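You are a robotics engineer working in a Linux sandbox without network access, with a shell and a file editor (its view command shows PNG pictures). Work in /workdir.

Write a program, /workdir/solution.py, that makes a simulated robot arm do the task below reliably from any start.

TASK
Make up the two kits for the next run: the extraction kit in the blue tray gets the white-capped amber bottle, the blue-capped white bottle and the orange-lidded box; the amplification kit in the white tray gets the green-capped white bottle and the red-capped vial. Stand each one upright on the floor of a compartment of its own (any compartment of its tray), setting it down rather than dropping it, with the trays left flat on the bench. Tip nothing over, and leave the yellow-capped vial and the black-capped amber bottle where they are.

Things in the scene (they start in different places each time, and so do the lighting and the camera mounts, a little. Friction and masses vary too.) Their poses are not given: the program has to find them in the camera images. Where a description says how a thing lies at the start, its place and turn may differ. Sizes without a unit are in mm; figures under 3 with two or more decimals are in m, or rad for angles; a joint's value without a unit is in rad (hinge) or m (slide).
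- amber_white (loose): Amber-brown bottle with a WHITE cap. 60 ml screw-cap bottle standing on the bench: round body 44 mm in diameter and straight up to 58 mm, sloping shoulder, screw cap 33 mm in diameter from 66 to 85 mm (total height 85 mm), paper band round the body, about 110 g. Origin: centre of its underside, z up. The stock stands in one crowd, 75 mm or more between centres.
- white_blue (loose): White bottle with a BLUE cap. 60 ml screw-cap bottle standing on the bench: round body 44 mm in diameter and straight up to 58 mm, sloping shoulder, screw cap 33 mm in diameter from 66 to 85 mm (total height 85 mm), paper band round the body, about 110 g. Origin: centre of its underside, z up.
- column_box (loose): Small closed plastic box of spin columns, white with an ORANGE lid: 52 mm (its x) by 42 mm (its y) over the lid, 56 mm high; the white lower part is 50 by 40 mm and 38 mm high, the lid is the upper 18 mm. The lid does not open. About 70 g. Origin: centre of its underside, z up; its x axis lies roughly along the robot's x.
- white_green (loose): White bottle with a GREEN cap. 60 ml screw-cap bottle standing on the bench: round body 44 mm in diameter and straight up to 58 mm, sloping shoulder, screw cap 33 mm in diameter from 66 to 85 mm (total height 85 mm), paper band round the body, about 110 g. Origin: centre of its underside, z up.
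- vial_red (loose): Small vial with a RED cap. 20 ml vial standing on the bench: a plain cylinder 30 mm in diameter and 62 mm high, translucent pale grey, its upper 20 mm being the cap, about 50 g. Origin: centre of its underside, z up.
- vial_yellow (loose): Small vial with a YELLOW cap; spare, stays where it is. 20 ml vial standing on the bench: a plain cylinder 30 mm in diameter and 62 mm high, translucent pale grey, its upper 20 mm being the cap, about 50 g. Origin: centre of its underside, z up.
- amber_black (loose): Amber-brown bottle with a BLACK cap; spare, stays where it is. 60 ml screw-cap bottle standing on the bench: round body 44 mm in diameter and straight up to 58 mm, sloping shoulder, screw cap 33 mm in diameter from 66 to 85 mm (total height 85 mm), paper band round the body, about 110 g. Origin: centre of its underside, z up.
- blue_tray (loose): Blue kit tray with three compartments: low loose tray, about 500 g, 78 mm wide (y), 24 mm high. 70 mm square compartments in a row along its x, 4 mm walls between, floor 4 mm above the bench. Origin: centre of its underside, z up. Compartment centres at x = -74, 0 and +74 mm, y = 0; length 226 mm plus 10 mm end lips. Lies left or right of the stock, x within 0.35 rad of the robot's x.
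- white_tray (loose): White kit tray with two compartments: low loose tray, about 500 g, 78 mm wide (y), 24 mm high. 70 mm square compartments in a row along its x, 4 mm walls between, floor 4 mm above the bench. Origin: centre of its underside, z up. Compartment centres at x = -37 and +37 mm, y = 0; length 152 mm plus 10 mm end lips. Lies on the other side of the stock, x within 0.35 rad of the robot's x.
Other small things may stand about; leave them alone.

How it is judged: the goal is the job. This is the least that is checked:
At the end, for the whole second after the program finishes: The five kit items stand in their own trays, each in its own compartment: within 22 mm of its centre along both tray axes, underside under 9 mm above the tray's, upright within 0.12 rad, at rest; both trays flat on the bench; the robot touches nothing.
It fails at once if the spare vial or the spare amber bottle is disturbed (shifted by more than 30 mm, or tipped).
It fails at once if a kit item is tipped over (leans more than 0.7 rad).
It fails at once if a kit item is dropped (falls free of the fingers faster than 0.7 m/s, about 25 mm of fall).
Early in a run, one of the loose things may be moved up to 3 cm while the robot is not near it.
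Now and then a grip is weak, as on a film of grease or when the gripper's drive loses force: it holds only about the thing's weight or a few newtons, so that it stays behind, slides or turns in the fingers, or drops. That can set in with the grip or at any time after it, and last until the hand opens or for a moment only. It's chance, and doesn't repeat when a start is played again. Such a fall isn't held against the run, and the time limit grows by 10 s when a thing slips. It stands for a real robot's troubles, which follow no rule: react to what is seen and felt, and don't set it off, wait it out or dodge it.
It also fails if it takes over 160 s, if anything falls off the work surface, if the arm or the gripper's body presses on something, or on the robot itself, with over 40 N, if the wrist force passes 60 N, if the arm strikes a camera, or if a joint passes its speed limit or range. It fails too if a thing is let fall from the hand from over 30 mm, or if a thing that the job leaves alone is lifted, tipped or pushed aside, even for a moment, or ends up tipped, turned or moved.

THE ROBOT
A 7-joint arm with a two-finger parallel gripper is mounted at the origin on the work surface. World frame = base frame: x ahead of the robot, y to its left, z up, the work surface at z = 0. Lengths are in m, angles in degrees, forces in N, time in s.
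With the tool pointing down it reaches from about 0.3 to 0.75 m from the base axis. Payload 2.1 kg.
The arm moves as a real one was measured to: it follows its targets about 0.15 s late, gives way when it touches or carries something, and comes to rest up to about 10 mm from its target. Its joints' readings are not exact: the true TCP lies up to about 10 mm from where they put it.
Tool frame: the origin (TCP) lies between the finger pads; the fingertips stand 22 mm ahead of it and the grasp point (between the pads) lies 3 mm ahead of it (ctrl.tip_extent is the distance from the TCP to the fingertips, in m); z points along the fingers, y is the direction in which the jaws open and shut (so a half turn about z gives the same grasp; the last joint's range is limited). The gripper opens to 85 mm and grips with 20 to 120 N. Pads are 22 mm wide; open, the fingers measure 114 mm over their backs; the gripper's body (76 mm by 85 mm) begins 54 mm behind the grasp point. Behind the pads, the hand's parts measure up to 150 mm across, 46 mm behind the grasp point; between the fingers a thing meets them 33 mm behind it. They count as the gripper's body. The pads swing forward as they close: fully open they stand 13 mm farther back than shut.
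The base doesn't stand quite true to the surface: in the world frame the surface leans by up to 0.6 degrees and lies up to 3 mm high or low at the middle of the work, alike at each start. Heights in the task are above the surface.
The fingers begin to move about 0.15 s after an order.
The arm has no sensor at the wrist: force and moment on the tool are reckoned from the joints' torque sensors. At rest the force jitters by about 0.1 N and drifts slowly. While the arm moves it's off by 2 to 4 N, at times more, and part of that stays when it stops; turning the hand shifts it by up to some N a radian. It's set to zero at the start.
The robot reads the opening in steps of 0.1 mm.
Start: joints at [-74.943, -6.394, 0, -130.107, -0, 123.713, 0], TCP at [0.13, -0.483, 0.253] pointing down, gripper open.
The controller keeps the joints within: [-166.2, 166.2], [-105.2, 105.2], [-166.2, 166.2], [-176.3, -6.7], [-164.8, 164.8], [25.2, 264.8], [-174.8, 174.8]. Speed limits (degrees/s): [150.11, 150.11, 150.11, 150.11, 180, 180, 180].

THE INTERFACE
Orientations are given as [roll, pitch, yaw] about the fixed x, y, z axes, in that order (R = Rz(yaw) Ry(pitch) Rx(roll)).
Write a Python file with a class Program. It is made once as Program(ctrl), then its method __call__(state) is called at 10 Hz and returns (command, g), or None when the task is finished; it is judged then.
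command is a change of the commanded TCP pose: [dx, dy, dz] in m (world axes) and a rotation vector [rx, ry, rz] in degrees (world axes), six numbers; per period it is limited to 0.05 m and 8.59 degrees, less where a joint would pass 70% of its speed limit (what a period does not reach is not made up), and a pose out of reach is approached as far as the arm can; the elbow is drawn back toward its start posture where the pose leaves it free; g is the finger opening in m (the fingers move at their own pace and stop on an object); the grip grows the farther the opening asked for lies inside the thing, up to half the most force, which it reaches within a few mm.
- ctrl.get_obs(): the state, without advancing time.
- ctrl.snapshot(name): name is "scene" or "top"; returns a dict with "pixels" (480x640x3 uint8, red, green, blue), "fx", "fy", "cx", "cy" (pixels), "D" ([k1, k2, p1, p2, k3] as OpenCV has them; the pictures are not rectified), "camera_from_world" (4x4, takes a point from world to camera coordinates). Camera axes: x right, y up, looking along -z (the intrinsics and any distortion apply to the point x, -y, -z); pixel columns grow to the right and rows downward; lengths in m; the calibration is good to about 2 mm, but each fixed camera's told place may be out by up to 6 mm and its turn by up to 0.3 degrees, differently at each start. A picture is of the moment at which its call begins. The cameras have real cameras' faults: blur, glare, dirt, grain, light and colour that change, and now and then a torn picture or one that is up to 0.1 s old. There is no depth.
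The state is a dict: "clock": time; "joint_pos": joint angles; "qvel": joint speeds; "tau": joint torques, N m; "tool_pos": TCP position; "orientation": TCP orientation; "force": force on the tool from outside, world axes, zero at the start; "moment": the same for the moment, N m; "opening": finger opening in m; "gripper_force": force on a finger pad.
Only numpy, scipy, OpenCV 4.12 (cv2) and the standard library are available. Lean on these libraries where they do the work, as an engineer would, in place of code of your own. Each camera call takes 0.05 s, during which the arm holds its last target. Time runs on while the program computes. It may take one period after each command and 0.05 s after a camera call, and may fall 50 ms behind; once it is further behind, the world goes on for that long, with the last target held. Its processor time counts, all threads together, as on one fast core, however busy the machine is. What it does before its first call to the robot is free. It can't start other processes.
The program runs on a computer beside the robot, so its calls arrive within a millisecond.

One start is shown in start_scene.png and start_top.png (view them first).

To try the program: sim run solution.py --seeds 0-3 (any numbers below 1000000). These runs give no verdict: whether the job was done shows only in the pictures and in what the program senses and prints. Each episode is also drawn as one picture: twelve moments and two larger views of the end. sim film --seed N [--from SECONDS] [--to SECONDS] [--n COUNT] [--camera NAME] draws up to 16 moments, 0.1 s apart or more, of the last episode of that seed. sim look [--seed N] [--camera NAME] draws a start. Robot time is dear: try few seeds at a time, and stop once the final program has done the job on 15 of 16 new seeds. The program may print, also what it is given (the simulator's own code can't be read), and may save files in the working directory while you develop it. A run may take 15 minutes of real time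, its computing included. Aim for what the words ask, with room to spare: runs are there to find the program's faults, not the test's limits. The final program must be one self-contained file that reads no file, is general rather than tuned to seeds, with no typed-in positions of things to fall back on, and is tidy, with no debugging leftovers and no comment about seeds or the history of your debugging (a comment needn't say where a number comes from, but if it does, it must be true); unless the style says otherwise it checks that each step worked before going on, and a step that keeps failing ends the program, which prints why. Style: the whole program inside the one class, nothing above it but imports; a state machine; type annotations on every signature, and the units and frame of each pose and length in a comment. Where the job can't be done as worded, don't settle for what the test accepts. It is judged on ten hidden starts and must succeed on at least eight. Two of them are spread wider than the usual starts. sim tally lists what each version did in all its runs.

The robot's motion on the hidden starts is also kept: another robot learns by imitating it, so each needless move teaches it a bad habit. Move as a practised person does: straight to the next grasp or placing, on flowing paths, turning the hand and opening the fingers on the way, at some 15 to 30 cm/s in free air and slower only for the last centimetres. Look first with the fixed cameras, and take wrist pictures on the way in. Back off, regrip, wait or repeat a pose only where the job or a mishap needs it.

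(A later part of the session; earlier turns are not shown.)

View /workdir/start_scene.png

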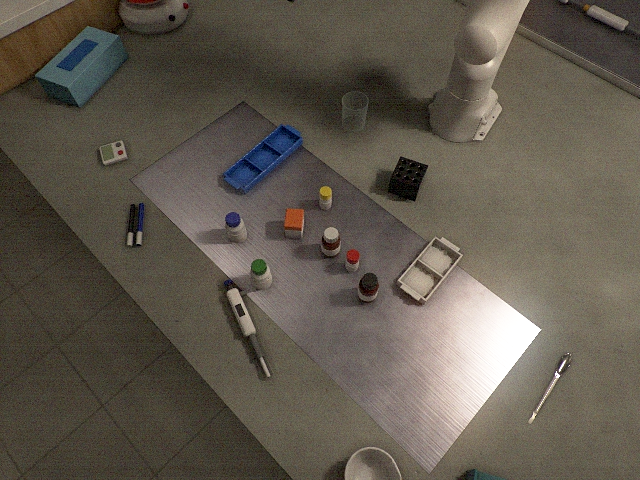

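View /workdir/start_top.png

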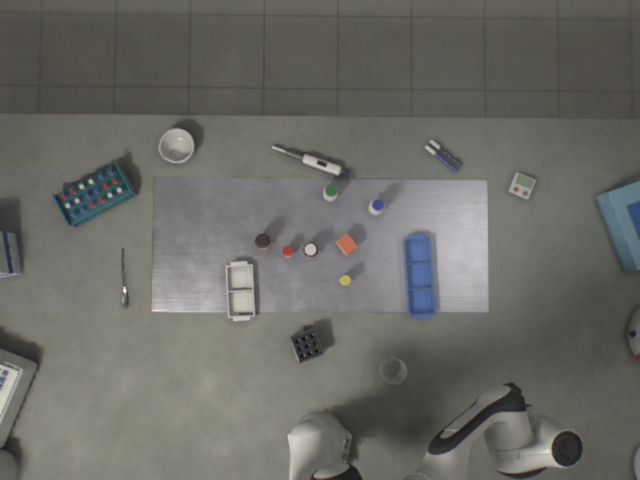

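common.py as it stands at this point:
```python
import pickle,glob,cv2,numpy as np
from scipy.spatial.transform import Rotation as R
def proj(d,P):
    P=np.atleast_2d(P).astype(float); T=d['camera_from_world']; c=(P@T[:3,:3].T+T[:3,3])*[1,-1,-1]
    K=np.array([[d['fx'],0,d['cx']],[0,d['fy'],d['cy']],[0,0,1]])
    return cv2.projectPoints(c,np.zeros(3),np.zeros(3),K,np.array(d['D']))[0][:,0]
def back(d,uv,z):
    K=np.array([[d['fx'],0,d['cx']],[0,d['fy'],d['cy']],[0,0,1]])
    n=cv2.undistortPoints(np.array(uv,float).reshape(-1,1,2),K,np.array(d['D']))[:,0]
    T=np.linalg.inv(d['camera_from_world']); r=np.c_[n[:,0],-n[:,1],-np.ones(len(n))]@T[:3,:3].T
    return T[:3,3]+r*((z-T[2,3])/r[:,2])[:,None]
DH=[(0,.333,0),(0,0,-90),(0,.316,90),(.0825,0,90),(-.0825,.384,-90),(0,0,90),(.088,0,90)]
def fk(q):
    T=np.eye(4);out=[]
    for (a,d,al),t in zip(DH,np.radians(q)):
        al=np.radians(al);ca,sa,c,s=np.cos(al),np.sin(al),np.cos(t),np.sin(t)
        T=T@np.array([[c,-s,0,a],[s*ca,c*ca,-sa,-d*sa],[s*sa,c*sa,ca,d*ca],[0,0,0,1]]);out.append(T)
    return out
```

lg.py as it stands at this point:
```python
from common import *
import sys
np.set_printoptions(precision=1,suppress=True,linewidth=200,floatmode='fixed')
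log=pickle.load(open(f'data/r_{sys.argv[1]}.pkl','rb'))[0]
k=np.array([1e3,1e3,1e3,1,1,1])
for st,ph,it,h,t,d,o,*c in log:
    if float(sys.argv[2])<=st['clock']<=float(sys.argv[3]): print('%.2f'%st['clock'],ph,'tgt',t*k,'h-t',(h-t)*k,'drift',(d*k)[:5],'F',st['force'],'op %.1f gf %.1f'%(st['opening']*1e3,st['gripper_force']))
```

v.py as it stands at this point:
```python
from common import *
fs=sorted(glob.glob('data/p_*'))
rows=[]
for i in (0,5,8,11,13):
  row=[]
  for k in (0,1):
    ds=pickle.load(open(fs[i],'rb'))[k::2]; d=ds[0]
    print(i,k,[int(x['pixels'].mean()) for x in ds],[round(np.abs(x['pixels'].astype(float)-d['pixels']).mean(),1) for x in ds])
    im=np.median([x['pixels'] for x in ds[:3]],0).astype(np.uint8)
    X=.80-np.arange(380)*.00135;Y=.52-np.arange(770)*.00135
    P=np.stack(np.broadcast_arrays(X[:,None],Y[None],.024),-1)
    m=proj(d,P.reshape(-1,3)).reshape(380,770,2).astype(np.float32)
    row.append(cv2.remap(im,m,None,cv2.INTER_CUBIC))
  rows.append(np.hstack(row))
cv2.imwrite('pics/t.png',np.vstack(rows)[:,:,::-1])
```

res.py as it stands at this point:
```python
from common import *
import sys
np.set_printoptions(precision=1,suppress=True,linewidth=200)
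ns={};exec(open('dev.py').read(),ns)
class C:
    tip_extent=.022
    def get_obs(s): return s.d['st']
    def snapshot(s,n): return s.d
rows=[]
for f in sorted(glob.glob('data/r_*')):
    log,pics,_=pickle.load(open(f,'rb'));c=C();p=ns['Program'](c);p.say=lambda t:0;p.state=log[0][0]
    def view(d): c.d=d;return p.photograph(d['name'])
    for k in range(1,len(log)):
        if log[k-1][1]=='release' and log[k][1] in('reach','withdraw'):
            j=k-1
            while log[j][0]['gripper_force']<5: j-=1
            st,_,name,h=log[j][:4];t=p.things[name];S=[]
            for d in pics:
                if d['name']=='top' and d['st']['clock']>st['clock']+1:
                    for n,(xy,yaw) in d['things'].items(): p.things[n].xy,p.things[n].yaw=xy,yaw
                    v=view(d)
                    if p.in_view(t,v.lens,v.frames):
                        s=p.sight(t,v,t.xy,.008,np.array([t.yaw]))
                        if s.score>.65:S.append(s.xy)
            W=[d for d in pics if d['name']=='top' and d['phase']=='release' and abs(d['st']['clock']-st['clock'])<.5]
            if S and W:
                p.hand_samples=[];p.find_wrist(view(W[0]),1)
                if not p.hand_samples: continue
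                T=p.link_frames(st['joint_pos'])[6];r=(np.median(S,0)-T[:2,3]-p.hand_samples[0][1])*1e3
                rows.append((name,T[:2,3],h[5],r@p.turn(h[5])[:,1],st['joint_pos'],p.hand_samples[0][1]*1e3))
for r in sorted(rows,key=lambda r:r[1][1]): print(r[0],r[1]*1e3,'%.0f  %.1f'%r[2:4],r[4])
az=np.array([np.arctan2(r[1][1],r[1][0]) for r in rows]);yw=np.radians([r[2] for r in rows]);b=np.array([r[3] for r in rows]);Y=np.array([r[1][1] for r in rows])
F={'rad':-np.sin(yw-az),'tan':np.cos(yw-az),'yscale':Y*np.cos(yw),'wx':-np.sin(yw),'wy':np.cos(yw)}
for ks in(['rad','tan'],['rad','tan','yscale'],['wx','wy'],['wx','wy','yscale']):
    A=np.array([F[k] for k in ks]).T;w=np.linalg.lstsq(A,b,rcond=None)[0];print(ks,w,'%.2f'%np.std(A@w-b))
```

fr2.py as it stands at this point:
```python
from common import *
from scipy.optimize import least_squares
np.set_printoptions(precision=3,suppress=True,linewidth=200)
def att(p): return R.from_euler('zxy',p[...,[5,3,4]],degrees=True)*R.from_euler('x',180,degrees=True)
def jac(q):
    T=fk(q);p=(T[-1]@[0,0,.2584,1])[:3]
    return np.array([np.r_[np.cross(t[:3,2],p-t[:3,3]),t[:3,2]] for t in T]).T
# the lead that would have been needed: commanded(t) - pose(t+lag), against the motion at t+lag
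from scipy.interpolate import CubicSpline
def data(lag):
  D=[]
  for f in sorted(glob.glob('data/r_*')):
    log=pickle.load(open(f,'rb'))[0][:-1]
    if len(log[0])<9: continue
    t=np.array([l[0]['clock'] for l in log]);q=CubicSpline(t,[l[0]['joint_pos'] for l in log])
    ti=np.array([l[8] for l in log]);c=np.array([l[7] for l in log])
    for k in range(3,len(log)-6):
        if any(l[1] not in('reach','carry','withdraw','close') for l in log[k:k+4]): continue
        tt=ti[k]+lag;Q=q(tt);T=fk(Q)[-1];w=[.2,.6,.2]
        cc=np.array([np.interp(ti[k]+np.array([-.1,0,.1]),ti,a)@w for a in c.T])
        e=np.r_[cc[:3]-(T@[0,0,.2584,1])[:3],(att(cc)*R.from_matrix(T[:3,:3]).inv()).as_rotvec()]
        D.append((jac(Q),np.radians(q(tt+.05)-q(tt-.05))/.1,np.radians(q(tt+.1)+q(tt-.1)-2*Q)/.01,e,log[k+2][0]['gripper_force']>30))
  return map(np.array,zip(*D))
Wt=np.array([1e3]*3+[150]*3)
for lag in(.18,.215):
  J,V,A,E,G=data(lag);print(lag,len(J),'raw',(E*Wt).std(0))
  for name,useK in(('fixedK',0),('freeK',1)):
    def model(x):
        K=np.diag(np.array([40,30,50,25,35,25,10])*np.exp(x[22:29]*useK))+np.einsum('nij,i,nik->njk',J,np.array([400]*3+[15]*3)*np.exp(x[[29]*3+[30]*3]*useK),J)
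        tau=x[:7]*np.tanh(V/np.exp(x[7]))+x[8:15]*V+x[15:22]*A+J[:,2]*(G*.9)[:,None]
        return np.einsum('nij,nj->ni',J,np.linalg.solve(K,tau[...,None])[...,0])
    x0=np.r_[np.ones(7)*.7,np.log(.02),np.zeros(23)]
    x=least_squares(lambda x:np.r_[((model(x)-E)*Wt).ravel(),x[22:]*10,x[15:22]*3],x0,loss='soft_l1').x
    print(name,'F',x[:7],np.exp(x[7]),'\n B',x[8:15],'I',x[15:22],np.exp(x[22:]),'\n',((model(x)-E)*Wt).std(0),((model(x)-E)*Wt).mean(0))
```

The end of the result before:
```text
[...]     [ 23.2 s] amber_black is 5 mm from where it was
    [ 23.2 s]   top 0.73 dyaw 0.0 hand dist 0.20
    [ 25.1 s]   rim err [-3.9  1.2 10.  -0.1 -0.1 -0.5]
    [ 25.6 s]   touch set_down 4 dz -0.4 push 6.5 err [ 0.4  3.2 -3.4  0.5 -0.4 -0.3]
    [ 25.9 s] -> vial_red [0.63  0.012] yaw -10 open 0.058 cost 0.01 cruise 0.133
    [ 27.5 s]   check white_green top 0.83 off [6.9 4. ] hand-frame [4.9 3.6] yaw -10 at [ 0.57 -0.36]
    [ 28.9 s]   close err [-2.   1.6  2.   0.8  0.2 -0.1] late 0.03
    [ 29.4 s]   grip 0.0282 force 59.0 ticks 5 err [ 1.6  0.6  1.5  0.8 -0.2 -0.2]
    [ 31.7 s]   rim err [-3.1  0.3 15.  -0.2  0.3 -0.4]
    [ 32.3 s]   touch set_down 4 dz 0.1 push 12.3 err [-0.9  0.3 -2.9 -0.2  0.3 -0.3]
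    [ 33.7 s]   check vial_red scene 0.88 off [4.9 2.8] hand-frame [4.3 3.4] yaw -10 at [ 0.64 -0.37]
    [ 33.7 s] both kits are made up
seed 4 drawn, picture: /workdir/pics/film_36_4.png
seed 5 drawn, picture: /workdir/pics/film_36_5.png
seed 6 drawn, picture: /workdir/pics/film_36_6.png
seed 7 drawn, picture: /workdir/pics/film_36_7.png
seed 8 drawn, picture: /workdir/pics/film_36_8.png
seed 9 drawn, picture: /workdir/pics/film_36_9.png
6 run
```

```bash
cd /workdir; rm data/r_0829.pkl; ls -la data/r_* | head -20; cat > v.py <<'E'
from common import *
ns={};exec(open('dev.py').read(),ns)
class C:
    tip_extent=.022
    def get_obs(s): return s.d['st']
    def snapshot(s,n): return s.d
c=C();p=ns['Program'](c);p.say=print
def view(d): c.d=d;return p.photograph(d['name'])
log,pics,_=pickle.load(open('data/r_0078.pkl','rb'))
t=p.things['white_tray'];t.xy,t.yaw=pics[2]['things']['white_tray'];ims=[]
def tile(v):
    im=p.plan_view(v,t.xy-[.12,.08],(120,80),.024);f=p.features(t,im)[0];sc,_=p.match(t,v,t.xy,np.full(2,.03),np.array([t.yaw]))
    a=cv2.resize(im[...,0],None,fx=2,fy=2);a=(a-a.min())/np.ptp(a);b=cv2.resize(f,None,fx=2,fy=2)+.5
    o=np.vstack([a,b,cv2.resize(sc[0],(240,240),interpolation=0)*.6+.4]);o=np.uint8(o.clip(0,1)*255);cv2.putText(o,'%.2f'%sc.max(),(5,340),0,.6,255);return o
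for d in pics:
    if d['name']=='top' and 3.5<d['st']['clock']<6: ims.append(tile(view(d)))
ims=ims[-5:]
for f in sorted(glob.glob('data/p_*')):
    ds=pickle.load(open(f,'rb'))
    if '%04d'%(abs(np.linalg.inv(ds[0]['camera_from_world'])[0,3]*1e6)%10000)=='0829':
        p=ns['Program'](c);vs=[view(dict(d,st=log[0][0])) for d in ds[:2]]
        for t in p.things.values(): p.locate(t,vs)
        ims+=[tile(v) for v in vs];print(t.scores)
cv2.imwrite('pics/t.png',np.hstack(ims))
E
python3 v.py; python3 res.py | tail -4; python3 fr2.py | head -8
```

View /workdir/pics/t.png

```text
-rw-r--r-- 1 agent agent 54701923 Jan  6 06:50 data/r_0078.pkl
-rw-r--r-- 1 agent agent 58427623 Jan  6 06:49 data/r_0130.pkl
-rw-r--r-- 1 agent agent 59338529 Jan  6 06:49 data/r_2087.pkl
-rw-r--r-- 1 agent agent 52856456 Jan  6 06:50 data/r_5460.pkl
-rw-r--r-- 1 agent agent 54725163 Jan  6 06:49 data/r_9304.pkl
-rw-r--r-- 1 agent agent 47304544 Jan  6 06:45 data/r_a2211.pkl
-rw-r--r-- 1 agent agent 52861446 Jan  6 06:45 data/r_a3024.pkl
-rw-r--r-- 1 agent agent 56527349 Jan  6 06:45 data/r_a5194.pkl
-rw-r--r-- 1 agent agent 51940608 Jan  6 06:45 data/r_a5990.pkl
{'top': 0.7885496020317078, 'scene': 0.5988912582397461}
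['rad', 'tan'] [3.  3.6] 2.10
['rad', 'tan', 'yscale'] [-0.2  4.4  7.5] 1.74
['wx', 'wy'] [-0.9  4.1] 2.52
['wx', 'wy', 'yscale'] [-0.4  3.7  5.4] 1.91
0.18 2243 raw [9.885 9.462 9.308 2.316 3.126 4.089]
fixedK F [0.578 1.064 0.834 0.346 0.728 0.748 0.196] 0.015716615875119872 
 B [9.983 5.354 8.972 6.386 3.957 3.819 1.691] I [1.943 0.98  1.311 0.413 0.038 0.14  0.052] [1. 1. 1. 1. 1. 1. 1. 1. 1.] 
 [2.131 1.765 2.065 1.315 1.33  1.989] [ 0.279 -0.82  -1.252 -0.156  0.416 -0.679]
freeK F [0.602 1.397 0.481 0.43  0.567 1.146 0.162] 0.015529507107201681 
 B [14.573  9.336 12.742  7.462  3.753  5.277  1.063] I [2.206 1.372 1.457 0.583 0.099 0.21  0.065] [3.21  2.483 2.599 1.3   1.006 1.913 1.009 0.7   0.019] 
 [1.734 1.64  1.675 1.032 0.912 1.087] [ 0.629 -0.706 -1.013 -0.098  0.275 -0.354]
0.215 2243 raw [7.767 4.966 6.696 2.327 3.134 3.29 ]
```

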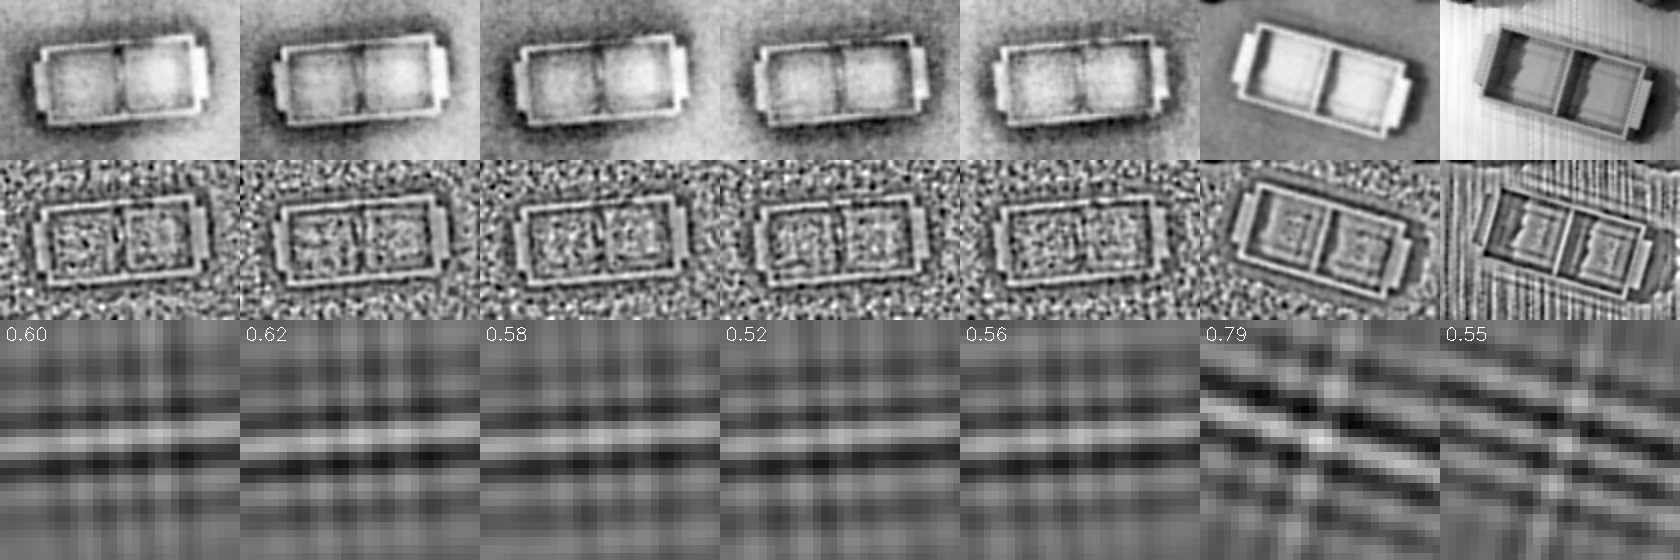

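```bash
cd /workdir; cat > wt.py <<'E'
from common import *
ns={};exec(open('dev.py').read(),ns);P=ns['Program']
np.set_printoptions(precision=2,suppress=True,linewidth=220)
st=pickle.load(open(sorted(glob.glob('data/h_*'))[0],'rb'))[0][0][0]
class C:
    tip_extent=.022
    def get_obs(s): return st
    def snapshot(s,n): return s.d
c=C();cases=[]
for f in sorted(glob.glob('data/p_*')):
    ds=pickle.load(open(f,'rb'));p=P(c);vs=[]
    for d in ds[:2]: c.d=d;vs.append(p.photograph(d['name']))
    for t in p.things.values(): p.locate(t,vs)
    cases.append((p,vs))
o=P.outline
def parts(wall,floor,lipz,lip=.9):
    W=(.9,)*3;bars=[o((.152,.004))+(0,y) for y in(-.037,.037)]+[o((.004,.078))+(x,0) for x in(-.074,0,.074)]
    r=[]
    if wall: r+=[(o((.152,.078)),0,.004,(floor,)*3)]+[(b,0,.024,(wall,)*3) for b in bars]
    if lipz: r+=[(o((.010,.050))+(x,0),lipz-.003,lipz,(lip,)*3) for x in(-.081,.081)]
    return r+[(b,.024,.024,W) for b in bars]
f0=P.features
for pa in[(0,0,0),(0,0,.024),(.6,.8,.024),(.5,.75,.024),(.45,.7,.024),(.4,.6,.024),(.5,.75,.02)]:
  for sg,win in((2,11),(3.5,21),(6,31)):
    def feat(thing,image):
        s=cv2.GaussianBlur(image[...,0],(0,0),.7);d=s-cv2.GaussianBlur(s,(0,0),sg)
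        return (.2*d/np.sqrt(cv2.blur(d*d,(win,win))+.008**2))[None]
    out=[];df=[]
    for p,vs in cases:
        p.features=feat;t=p.things['white_tray'];t.parts=parts(*pa);row=[];xy=[]
        for v in vs:
            sh=p.blend(p.scene_samples,t.xy) if v.name=='scene' else 0
            sc=p.match(t,v,t.xy+sh,np.full(2,.03),np.array([t.yaw]))[0][0];a=sc[13:18,13:18].max();sc[12:19,12:19]=-1;row+=[a,a-sc.max()]
            xy.append(p.sight(t,v,t.xy,.004,np.array([t.yaw])).xy)
        out.append(row);df.append(xy[1]-xy[0])
    out=np.array(out);df=np.array(df)*1e3;print(pa,sg,'mean',out.mean(0),'min',out.min(0),'jointmin %.2f'%((out[:,1]+out[:,3])/2).min(),'diff',df.mean(0),df.std(0))
E
python3 wt.py
```

```text
(0, 0, 0) 2 mean [0.67 0.12 0.7  0.1 ] min [ 0.49  0.01  0.53 -0.01] jointmin 0.04 diff [ 1.02 -0.5 ] [1.08 1.67]
(0, 0, 0) 3.5 mean [0.6  0.12 0.64 0.13] min [ 0.42  0.03  0.4  -0.02] jointmin 0.07 diff [ 0.9 -0.5] [1.34 1.64]
(0, 0, 0) 6 mean [0.52 0.11 0.58 0.13] min [ 0.31  0.01  0.29 -0.01] jointmin 0.07 diff [ 0.63 -0.72] [1.52 1.88]
(0, 0, 0.024) 2 mean [0.79 0.27 0.8  0.28] min [0.49 0.1  0.57 0.04] jointmin 0.19 diff [ 1.05 -0.52] [0.94 1.67]
(0, 0, 0.024) 3.5 mean [0.75 0.24 0.77 0.26] min [0.44 0.1  0.52 0.05] jointmin 0.17 diff [ 1.02 -0.56] [1.03 1.69]
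(0, 0, 0.024) 6 mean [0.68 0.25 0.73 0.29] min [0.35 0.07 0.44 0.06] jointmin 0.18 diff [ 0.79 -0.72] [1.14 1.83]
(0.6, 0.8, 0.024) 2 mean [0.65 0.22 0.61 0.24] min [0.44 0.1  0.41 0.03] jointmin 0.13 diff [ 1.48 -0.27] [1.43 2.12]
(0.6, 0.8, 0.024) 3.5 mean [0.64 0.19 0.66 0.26] min [0.48 0.06 0.4  0.03] jointmin 0.12 diff [ 1.64 -0.05] [1.39 2.04]
(0.6, 0.8, 0.024) 6 mean [0.58 0.18 0.66 0.24] min [ 0.37 -0.08  0.4   0.02] jointmin 0.09 diff [1.83 0.15] [1.41 1.94]
(0.5, 0.75, 0.024) 2 mean [0.65 0.23 0.6  0.23] min [0.44 0.11 0.44 0.06] jointmin 0.15 diff [ 1.52 -0.2 ] [1.4  2.18]
(0.5, 0.75, 0.024) 3.5 mean [0.65 0.19 0.66 0.26] min [0.5  0.06 0.44 0.07] jointmin 0.14 diff [1.74 0.06] [1.62 2.13]
(0.5, 0.75, 0.024) 6 mean [0.6  0.18 0.66 0.24] min [ 0.38 -0.09  0.45  0.07] jointmin 0.09 diff [1.82 0.33] [1.71 2.05]
(0.45, 0.7, 0.024) 2 mean [0.65 0.23 0.61 0.23] min [0.44 0.11 0.44 0.07] jointmin 0.16 diff [ 1.5  -0.12] [1.34 2.01]
(0.45, 0.7, 0.024) 3.5 mean [0.65 0.2  0.67 0.27] min [0.5  0.08 0.46 0.09] jointmin 0.16 diff [1.66 0.03] [1.56 2.1 ]
(0.45, 0.7, 0.024) 6 mean [0.6  0.18 0.67 0.24] min [ 0.4  -0.06  0.47  0.06] jointmin 0.10 diff [1.69 0.32] [1.54 2.01]
(0.4, 0.6, 0.024) 2 mean [0.66 0.23 0.61 0.23] min [0.44 0.11 0.44 0.08] jointmin 0.18 diff [ 1.41 -0.13] [1.24 1.95]
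(0.4, 0.6, 0.024) 3.5 mean [0.65 0.2  0.67 0.28] min [0.48 0.11 0.49 0.12] jointmin 0.19 diff [ 1.48 -0.  ] [1.38 2.  ]
(0.4, 0.6, 0.024) 6 mean [0.59 0.18 0.66 0.25] min [0.43 0.02 0.48 0.07] jointmin 0.14 diff [1.51 0.26] [1.59 1.95]
(0.5, 0.75, 0.02) 2 mean [0.64 0.22 0.56 0.19] min [0.45 0.1  0.4  0.06] jointmin 0.15 diff [ 1.19 -0.22] [1.37 2.15]
(0.5, 0.75, 0.02) 3.5 mean [0.64 0.19 0.62 0.23] min [0.5  0.05 0.43 0.08] jointmin 0.15 diff [ 1.17 -0.1 ] [1.51 2.27]
(0.5, 0.75, 0.02) 6 mean [0.59 0.17 0.63 0.22] min [ 0.37 -0.1   0.43  0.06] jointmin 0.08 diff [1.2  0.18] [1.61 2.03]
```

```bash
cd /workdir; cat >> res.py <<'E'
Q=np.array([r[4] for r in rows]);F['q3']=np.radians(Q[:,2])*F['tan'];F['q5']=np.radians(Q[:,4])*F['tan'];F['c']=b*0+1
F['rtan']=F['tan']*(np.linalg.norm([r[1] for r in rows],axis=1)-.55)
F['box']=np.array([r[0]=='column_box' for r in rows])*1.
F['sgn']=np.sign(Y)*F['tan'];F['q7']=np.sin(np.radians(Q[:,6]))
import itertools
R_=[]
for n in(1,2,3,4):
  R_=[]
  for ks in itertools.combinations(F,n):
    A=np.array([F[k] for k in ks]).T;w=np.linalg.lstsq(A,b,rcond=None)[0];R_.append((round(np.sqrt(np.mean((A@w-b)**2)),2),ks,w.round(1).tolist()))
  for r in sorted(R_)[:4]:print(r)
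E
python3 res.py
```

```text
vial_red [ 377.9 -414.3] -0  -2.2 [ -33.3   22.2  -14.  -124.8    9.7  147.5  -54.4]
white_green [ 450.6 -399.3] -40  3.7 [ -44.    26.2    2.5 -115.9   -2.9  143.4    0.5]
vial_red [ 585.6 -392.2] -0  2.1 [-28.9  42.3  -6.1 -88.9   5.6 132.3 -37. ]
white_green [ 565.9 -363.8] -10  2.0 [-24.7  36.6  -9.3 -98.3   8.4 135.8 -28.3]
column_box [ 388.9 -352.6] -3  0.8 [ -40.1   17.6   -2.  -132.5    0.6  151.6  -39.9]
column_box [ 574.6 -333.3] -12  2.0 [ -27.9   35.6   -2.3 -100.4    0.8  137.2  -18.5]
white_green [ 482.5 -326.2] -35  0.7 [ -26.2   23.    -7.8 -120.5    4.3  144.7   -1.8]
vial_red [ 551.2 -303. ] -40  1.1 [ -22.9   30.8   -6.3 -109.6    5.2  141.6    7.7]
amber_white [ 561.5 -302.5] -40  4.0 [ -28.5   31.2    0.2 -107.5   -0.9  140.1   11.6]
white_blue [ 428.8 -302. ] -30  1.9 [ -23.1   16.4  -11.5 -132.5    5.7  149.7   -9.1]
column_box [ 488.9 -301.2] -1  0.9 [ -24.5   23.2   -7.  -122.2    4.4  146.7  -34. ]
vial_red [ 595.7 -254.4] 20  5.0 [ -28.3   33.6    5.5 -104.7   -5.1  139.4  -40.3]
white_green [ 671.9 -250.9] 20  3.2 [-16.9  43.9  -4.5 -84.9   3.5 130.1 -42.9]
amber_white [ 510.3 -219.6] -40  3.2 [ -28.    20.4    4.5 -126.1   -2.7  147.7   18.2]
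column_box [ 367.2 -197.2] -8  -0.5 [ -15.     4.2  -12.7 -153.2    1.5  158.8  -21.4]
white_blue [476.6 208.3] -40  1.9 [   7.1   16.8   15.8 -133.2  -10.   150.3   70.3]
amber_white [327.4 214.1] -40  -0.2 [  19.5   -0.6   13.7 -157.8    0.5  158.5   72. ]
white_blue [630.4 266.9] -35  9.3 [ 19.5  38.3   4.  -94.8  -3.9 134.4  60. ]
vial_red [378.6 278.5] -20  3.8 [  30.    10.8    5.9 -143.2   -2.2  155.2   57.1]
amber_white [563.7 286.2] -35  4.9 [  13.2   31.6   14.7 -108.6  -13.8  140.    71.4]
vial_red [429.1 289.4] -16  3.6 [  28.3   16.     5.4 -134.3   -3.7  151.9   52.1]
white_green [495.1 305.1] -40  4.0 [  23.5   23.6    8.1 -120.6   -6.3  145.5   75.8]
column_box [487.8 306. ] -15  4.4 [  27.9   23.5    4.1 -121.7   -3.   146.5   48.2]
white_blue [412.5 329.6] 20  8.8 [  25.    17.    13.1 -131.8   -8.4  149.6   24.5]
amber_white [366.9 377.5] 0  4.8 [  35.5   16.1   10.  -132.    -6.   149.1   49.4]
white_blue [439.1 387.3] 0  6.3 [  28.1   24.7   13.5 -119.5  -11.3  144.5   48.7]
white_blue [456.1 397.2] -0  7.2 [  37.1   26.6    4.  -115.2   -3.5  143.    43.2]
column_box [533.  397.4] -1  5.3 [  30.2   36.     7.2 -100.2   -6.4  137.1   41.4]
amber_white [385.  398.2] 0  4.6 [  36.6   19.8    9.1 -126.5   -6.5  147.4   49.9]
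vial_red [472.3 400.4] -10  5.6 [  34.2   29.4    6.4 -111.8   -6.   142.2   53.7]
white_green [404.8 415.6] -40  2.7 [  31.    24.3   14.8 -120.7  -12.4  145.1   94. ]
white_green [437.6 428.6] -5  6.4 [  36.9   27.7    7.7 -113.7   -6.2  142.6   53.5]
vial_red [364.7 434.6] 35  4.9 [  43.1   22.4    6.7 -123.8   -4.4  147.5   17.7]
['rad', 'tan'] [3.  3.6] 2.10
['rad', 'tan', 'yscale'] [-0.2  4.4  7.5] 1.74
['wx', 'wy'] [-0.9  4.1] 2.52
['wx', 'wy', 'yscale'] [-0.4  3.7  5.4] 1.91
(np.float64(2.54), ('c',), [3.5])
(np.float64(2.54), ('wy',), [3.9])
(np.float64(2.82), ('tan',), [4.3])
(np.float64(3.39), ('q7',), [4.0])
(np.float64(1.73), ('wy', 'q5'), [3.4, -25.9])
(np.float64(1.74), ('tan', 'yscale'), [4.4, 7.1])
(np.float64(1.75), ('q5', 'c'), [-25.7, 3.1])
(np.float64(1.75), ('wy', 'q3'), [3.6, 17.1])
(np.float64(1.47), ('tan', 'yscale', 'rtan'), [3.7, 7.7, 17.9])
(np.float64(1.49), ('wy', 'q5', 'rtan'), [2.8, -28.1, 16.4])
(np.float64(1.5), ('q5', 'c', 'rtan'), [-28.1, 2.6, 16.5])
(np.float64(1.57), ('tan', 'yscale', 'q3'), [4.3, 4.2, 10.8])
(np.float64(1.29), ('tan', 'yscale', 'q5', 'rtan'), [3.4, 5.0, -15.1, 17.9])
(np.float64(1.35), ('tan', 'q5', 'rtan', 'sgn'), [3.8, -17.5, 17.2, 1.8])
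(np.float64(1.35), ('tan', 'yscale', 'q3', 'rtan'), [3.7, 5.4, 8.3, 15.7])
(np.float64(1.37), ('yscale', 'q5', 'c', 'rtan'), [3.2, -18.0, 2.6, 18.8])
```

```bash
cd /workdir; cat > res2.py <<'E'
exec(open('res.py').read().split('for r in sorted(rows')[0].replace("p.hand_samples[0][1]*1e3))","p.hand_samples[0][1]*1e3,v.lens))").replace("    for k in range(1,len(log)):","""    for d in pics:
        if d['name']=='top' and d['phase'] in('close','release','survey'):
            p.hand_samples=[];v=view(d);p.find_wrist(v,1)
            if p.hand_samples: WS.append((f,d['st']['joint_pos'],v.lens,p.hand_samples[0][1]*1e3,d['phase']=='survey'))
    for k in range(1,len(log)):""").replace("rows=[]","rows=[];WS=[]"))
np.set_printoptions(precision=2)
def jacs(q,lens):
    T=p.link_frames(q);tcp=T[6][:3,3];up=-T[6][:3,2];out=T[5][:3,0];dc=tcp+.3318*up
    Jt=np.c_[np.array([np.cross(t[:3,2],tcp-t[:3,3]) for t in T]).T,np.zeros((3,3))]
    Jd=np.c_[np.array([np.cross(t[:3,2],dc-t[:3,3]) for t in T]).T,out,np.cross(up,out),up]
    ray=dc-lens;S=np.c_[np.eye(2),-ray[:2]/ray[2]]
    return Jt,S@Jd,S,ray
fs=sorted({w[0] for w in WS});n=10+6*len(fs);A=[];B=[];kind=[]
def add(a,b,s,k): A.append(np.r_[a,np.zeros(n-len(a))]/s);B.append(b/s);kind.append((k,s))
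for r in rows:
    Jt,Jd,S,ray=jacs(r[4],r[6]);add(p.turn(r[2])[:,1]@(Jt[:2]-Jd),r[3],1.3,'jaw');add(Jt[2],0,1.5,'z')
for f,q,lens,o,sv in WS:
    Jt,Jd,S,ray=jacs(q,lens);Jc=S@np.c_[np.eye(3),np.cross(np.eye(3),ray).T]
    for a in range(2):
        v=np.zeros(n);v[:10]=Jd[a];k=10+6*fs.index(f);v[k:k+6]=-Jc[a];add(v,o[a],1.5 if sv else .7,'wrist')
for k,s in enumerate([5,5,5,5,10,8,1,1.5,1.5,4]+[3,3,3,2.5,2.5,2.5]*len(fs)): add(np.eye(n)[k],0,s,'prior')
A=np.array(A);B=np.array(B);x=np.linalg.lstsq(A,B,rcond=None)[0];print(x[:10],'sd',np.sqrt(np.diag(np.linalg.inv(A.T@A)))[:10])
for k in('jaw','wrist','z'):
    m=[a==k for a,_ in kind];s=np.array([s for _,s in kind]);print(k,sum(m),np.sqrt(np.mean((B*s)[m]**2)),np.sqrt(np.mean(((A@x-B)*s)[m]**2)))
print('new offsets',p.JOINT_OFFSETS+np.degrees(x[:7]*1e-3))
E
python3 res2.py
```

```text
[-1.96  2.    4.42 -0.16 17.81 13.39  0.    1.3   0.31 -1.78] sd [1.42 0.78 1.5  1.4  5.42 2.93 1.   0.67 0.93 1.23]
jaw 33 4.33951515012353 1.709397531574313
wrist 210 3.136028251085822 0.37663314368473355
z 33 0.0 0.2224363261928428
new offsets [-0.12  0.45  0.26 -0.08  1.55 -0.23  0.  ]
```

```bash
cd /workdir; sed -i 's/for lag in(.18,.215)/for lag in(.19,)/; s/x\[22:\]\*10/x[22:]*20/' fr2.py; cat >> fr2.py <<'E'
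    vz=np.einsum('nj,nj->n',J[:,2],V);vh=np.linalg.norm(np.einsum('nij,nj->ni',J[:,:2],V),axis=1);m=(vz<-.02)&(vh<.06)
    print('descents',((model(x)-E)*Wt)[m].mean(0),((model(x)-E)*Wt)[m].std(0),'K',np.array([40,30,50,25,35,25,10,400,15])*np.exp(x[22:]))
E
python3 fr2.py; python3 lg.py 5460 10.2 13.2 | cut -c1-150
```

```text
0.19 2243 raw [9.232 8.077 8.553 2.319 3.129 3.85 ]
fixedK F [0.504 1.024 0.67  0.309 0.807 0.734 0.207] 0.017102645986969214 
 B [7.885 4.933 7.635 5.835 3.327 3.645 1.547] I [ 1.79   0.877  1.189  0.355 -0.045  0.114  0.037] [1. 1. 1. 1. 1. 1. 1. 1. 1.] 
 [2.208 1.725 1.962 1.168 1.215 1.866] [ 0.22  -0.83  -1.257 -0.113  0.403 -0.656]
descents [-1.931 -0.52  -1.784  0.168  0.322 -0.267] [1.434 1.796 1.227 1.217 0.61  1.093] K [ 40.  30.  50.  25.  35.  25.  10. 400.  15.]
freeK F [0.483 1.204 0.364 0.391 0.502 1.106 0.16 ] 0.017259498107679606 
 B [10.719  7.353  8.912  6.367  3.028  4.861  0.957] I [1.835 1.103 1.064 0.468 0.065 0.148 0.058] [2.449 2.086 1.873 1.159 0.886 1.818 0.997 0.696 0.03 ] 
 [1.771 1.631 1.72  1.056 0.925 1.107] [ 0.569 -0.717 -1.006 -0.096  0.263 -0.373]
descents [-1.132 -0.315 -1.876  0.371  0.198 -0.128] [1.218 1.718 0.95  1.485 0.614 1.143] K [ 97.959  62.588  93.673  28.964  31.003  45.455   9.968 278.492   0.456]
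10.20 carry tgt [442.9  35.5  68.7   0.0   0.0 -40.0] h-t [  0.1   0.6 -13.5  -0.2  -0.0   0.1] drift [-1.8  0.3 -2.2  0.2  0.2] F [ 0.6  0.7 -0.3] op
10.30 carry tgt [443.8  32.9  83.3   0.0   0.0 -40.0] h-t [  0.1   3.1 -25.2  -0.2  -0.2   0.1] drift [-1.8  0.3 -2.2  0.2  0.2] F [ 2.2  0.2 -3.1] op
10.40 carry tgt [448.3  18.4 107.5   0.0   0.0 -40.0] h-t [ -3.6  15.8 -38.8  -0.2  -0.1  -0.2] drift [-1.8  0.3 -2.2  0.2  0.2] F [ 1.8  0.8 -2.6] op
10.55 carry tgt [453.2   2.8 121.4   0.0   0.0 -40.0] h-t [ -5.2  22.8 -29.5  -0.3   0.1  -0.4] drift [-1.5 -0.1 -2.2  0.1  0.2] F [ 3.1  1.2 -1.2] op
10.65 carry tgt [459.4 -16.7 130.7   0.0   0.0 -40.0] h-t [ -8.2  32.4 -24.4  -0.3   0.2  -0.3] drift [-1.1 -0.4 -2.3  0.1  0.2] F [ 1.4  1.8 -0.6] op
10.75 carry tgt [466.6 -39.4 133.2   0.0   0.0 -40.0] h-t [ -8.9  38.9 -12.1  -0.2   0.2  -0.2] drift [-0.5 -0.8 -2.3  0.1  0.3] F [ 4.0  2.3 -0.4] op
10.85 carry tgt [474.6 -64.7 133.2   0.0   0.0 -40.0] h-t [-9.9 44.0 -2.3 -0.2  0.1 -0.1] drift [ 0.1 -1.3 -2.3  0.1  0.3] F [ 2.3  0.8 -0.5] op 28.3 
10.95 carry tgt [483.1 -91.8 133.2   0.0   0.0 -40.0] h-t [-12.9  49.0   1.8  -0.3   0.1   0.1] drift [ 0.5 -1.8 -2.2  0.0  0.3] F [2.7 1.9 0.8] op 28
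11.05 carry tgt [ 496.5 -134.3  133.2    0.0    0.0  -40.0] h-t [-20.6  67.6   2.0  -0.2   0.1   0.2] drift [ 0.7 -2.0 -2.0  0.0  0.3] F [ 1.4  0.2 -0
11.20 carry tgt [ 505.5 -162.8  133.2    0.0    0.0  -40.0] h-t [-19.2  59.5   0.5   0.1   0.2   0.1] drift [ 0.5 -1.6 -2.0  0.0  0.3] F [ 3.5  2.5 -0
11.30 carry tgt [ 514.3 -190.6  133.2    0.0    0.0  -40.0] h-t [-19.5  63.5   0.2   0.1   0.2   0.2] drift [ 0.3 -0.6 -2.0  0.0  0.3] F [ 3.0  2.7 -1
11.40 carry tgt [ 522.6 -217.1  133.2    0.0    0.0  -40.0] h-t [-17.6  57.6   1.5   0.1   0.0   0.1] drift [ 0.2 -0.3 -1.8  0.1  0.3] F [ 3.3  1.2 -1
11.50 carry tgt [ 530.3 -241.4  133.2    0.0    0.0  -40.0] h-t [-16.4  49.7   1.9   0.1   0.1   0.0] drift [ 0.2 -0.5 -1.7  0.1  0.3] F [ 2.0  0.7 -0
11.60 carry tgt [ 537.1 -263.0  129.8    0.0    0.0  -40.0] h-t [-15.0  43.6   4.6   0.1   0.1  -0.0] drift [ 0.1 -0.8 -1.6  0.1  0.4] F [ 2.7  1.5 -0
11.70 carry tgt [ 542.7 -281.0  120.9    0.0    0.0  -40.0] h-t [-12.5  38.4  12.0   0.1   0.1  -0.0] drift [ 0.1 -0.9 -1.6  0.1  0.4] F [1.7 1.7 0.2]
11.80 carry tgt [ 547.1 -294.8  109.0    0.0    0.0  -40.0] h-t [-9.2 31.4 20.1 -0.1 -0.1 -0.0] drift [ 0.2 -0.9 -1.7  0.1  0.4] F [2.9 0.1 0.3] op 28
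11.90 carry tgt [ 549.9 -303.6   96.5    0.0    0.0  -40.0] h-t [-8.1 23.0 24.4 -0.1 -0.0 -0.1] drift [ 0.1 -0.9 -1.7  0.1  0.4] F [ 2.9  1.1 -0.7] op
12.00 carry tgt [ 550.9 -306.8   84.8    0.0    0.0  -40.0] h-t [-8.0 13.0 24.4 -0.0  0.1 -0.2] drift [-0.5 -0.7 -1.7  0.1  0.4] F [ 1.7  0.0 -0.6] op
12.10 carry tgt [ 550.9 -306.8   75.2    0.0    0.0  -40.0] h-t [-7.0  4.5 21.5 -0.2  0.0 -0.3] drift [-1.3 -0.6 -1.7  0.0  0.4] F [ 1.4 -0.2 -1.0] op
12.20 carry tgt [ 550.9 -306.8   68.3    0.0    0.0  -40.0] h-t [-6.2  1.2 16.5 -0.3 -0.1 -0.3] drift [-2.0 -0.4 -1.7 -0.0  0.4] F [4.0 0.9 0.8] op 28
12.30 carry tgt [ 550.9 -306.8   64.2    0.0    0.0  -40.0] h-t [-5.5  0.8 10.1 -0.4 -0.0 -0.3] drift [-2.7 -0.3 -1.7 -0.0  0.4] F [2.5 0.5 0.1] op 28
12.40 carry tgt [ 550.9 -306.8   62.4    0.0    0.0  -40.0] h-t [-4.6  1.3  4.2 -0.3  0.0 -0.2] drift [-3.2 -0.2 -1.9 -0.1  0.4] F [ 3.0 -0.5 -0.7] op
12.50 set_down tgt [ 550.9 -306.8   62.2    0.0    0.0  -40.0] h-t [-3.3  1.7  0.3 -0.2  0.1 -0.2] drift [-3.6  0.1 -2.0 -0.1  0.4] F [ 2.7 -0.1 -0.6]
12.60 set_down tgt [ 550.9 -306.8   60.2    0.0    0.0  -40.0] h-t [-1.8  1.9  1.2 -0.2  0.1 -0.1] drift [-3.8  0.3 -2.1 -0.1  0.4] F [ 2.7 -0.2 -0.6]
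12.70 set_down tgt [ 550.9 -306.8   58.2    0.0    0.0  -40.0] h-t [-0.1  1.7  4.3 -0.2 -0.1 -0.1] drift [-3.8  0.5 -2.1 -0.1  0.4] F [ 3.4 -0.0 -0.7]
12.80 set_down tgt [ 550.9 -306.8   56.2    0.0    0.0  -40.0] h-t [ 0.3  1.7  6.0 -0.1 -0.2 -0.1] drift [-3.8  0.7 -2.1 -0.1  0.3] F [ 3.6  0.3 -0.4]
12.90 set_down tgt [ 550.9 -306.8   54.2    0.0    0.0  -40.0] h-t [-0.6  1.8  5.0  0.1 -0.0 -0.2] drift [-3.9  0.9 -2.1 -0.1  0.3] F [ 3.2  1.6 -0.5]
13.00 release tgt [ 550.9 -306.8   58.3    0.0    0.0  -40.0] h-t [ 0.4  1.1  0.5  0.1 -0.2 -0.2] drift [-3.8  1.0 -2.1 -0.1  0.3] F [2.5 2.1 3.2] op 
13.15 release tgt [ 550.9 -306.8   58.3    0.0    0.0  -40.0] h-t [ 0.6  0.5  0.5  0.3 -0.3 -0.3] drift [-3.8  1.0 -2.1 -0.1  0.3] F [1.8 2.1 3.0] op
```

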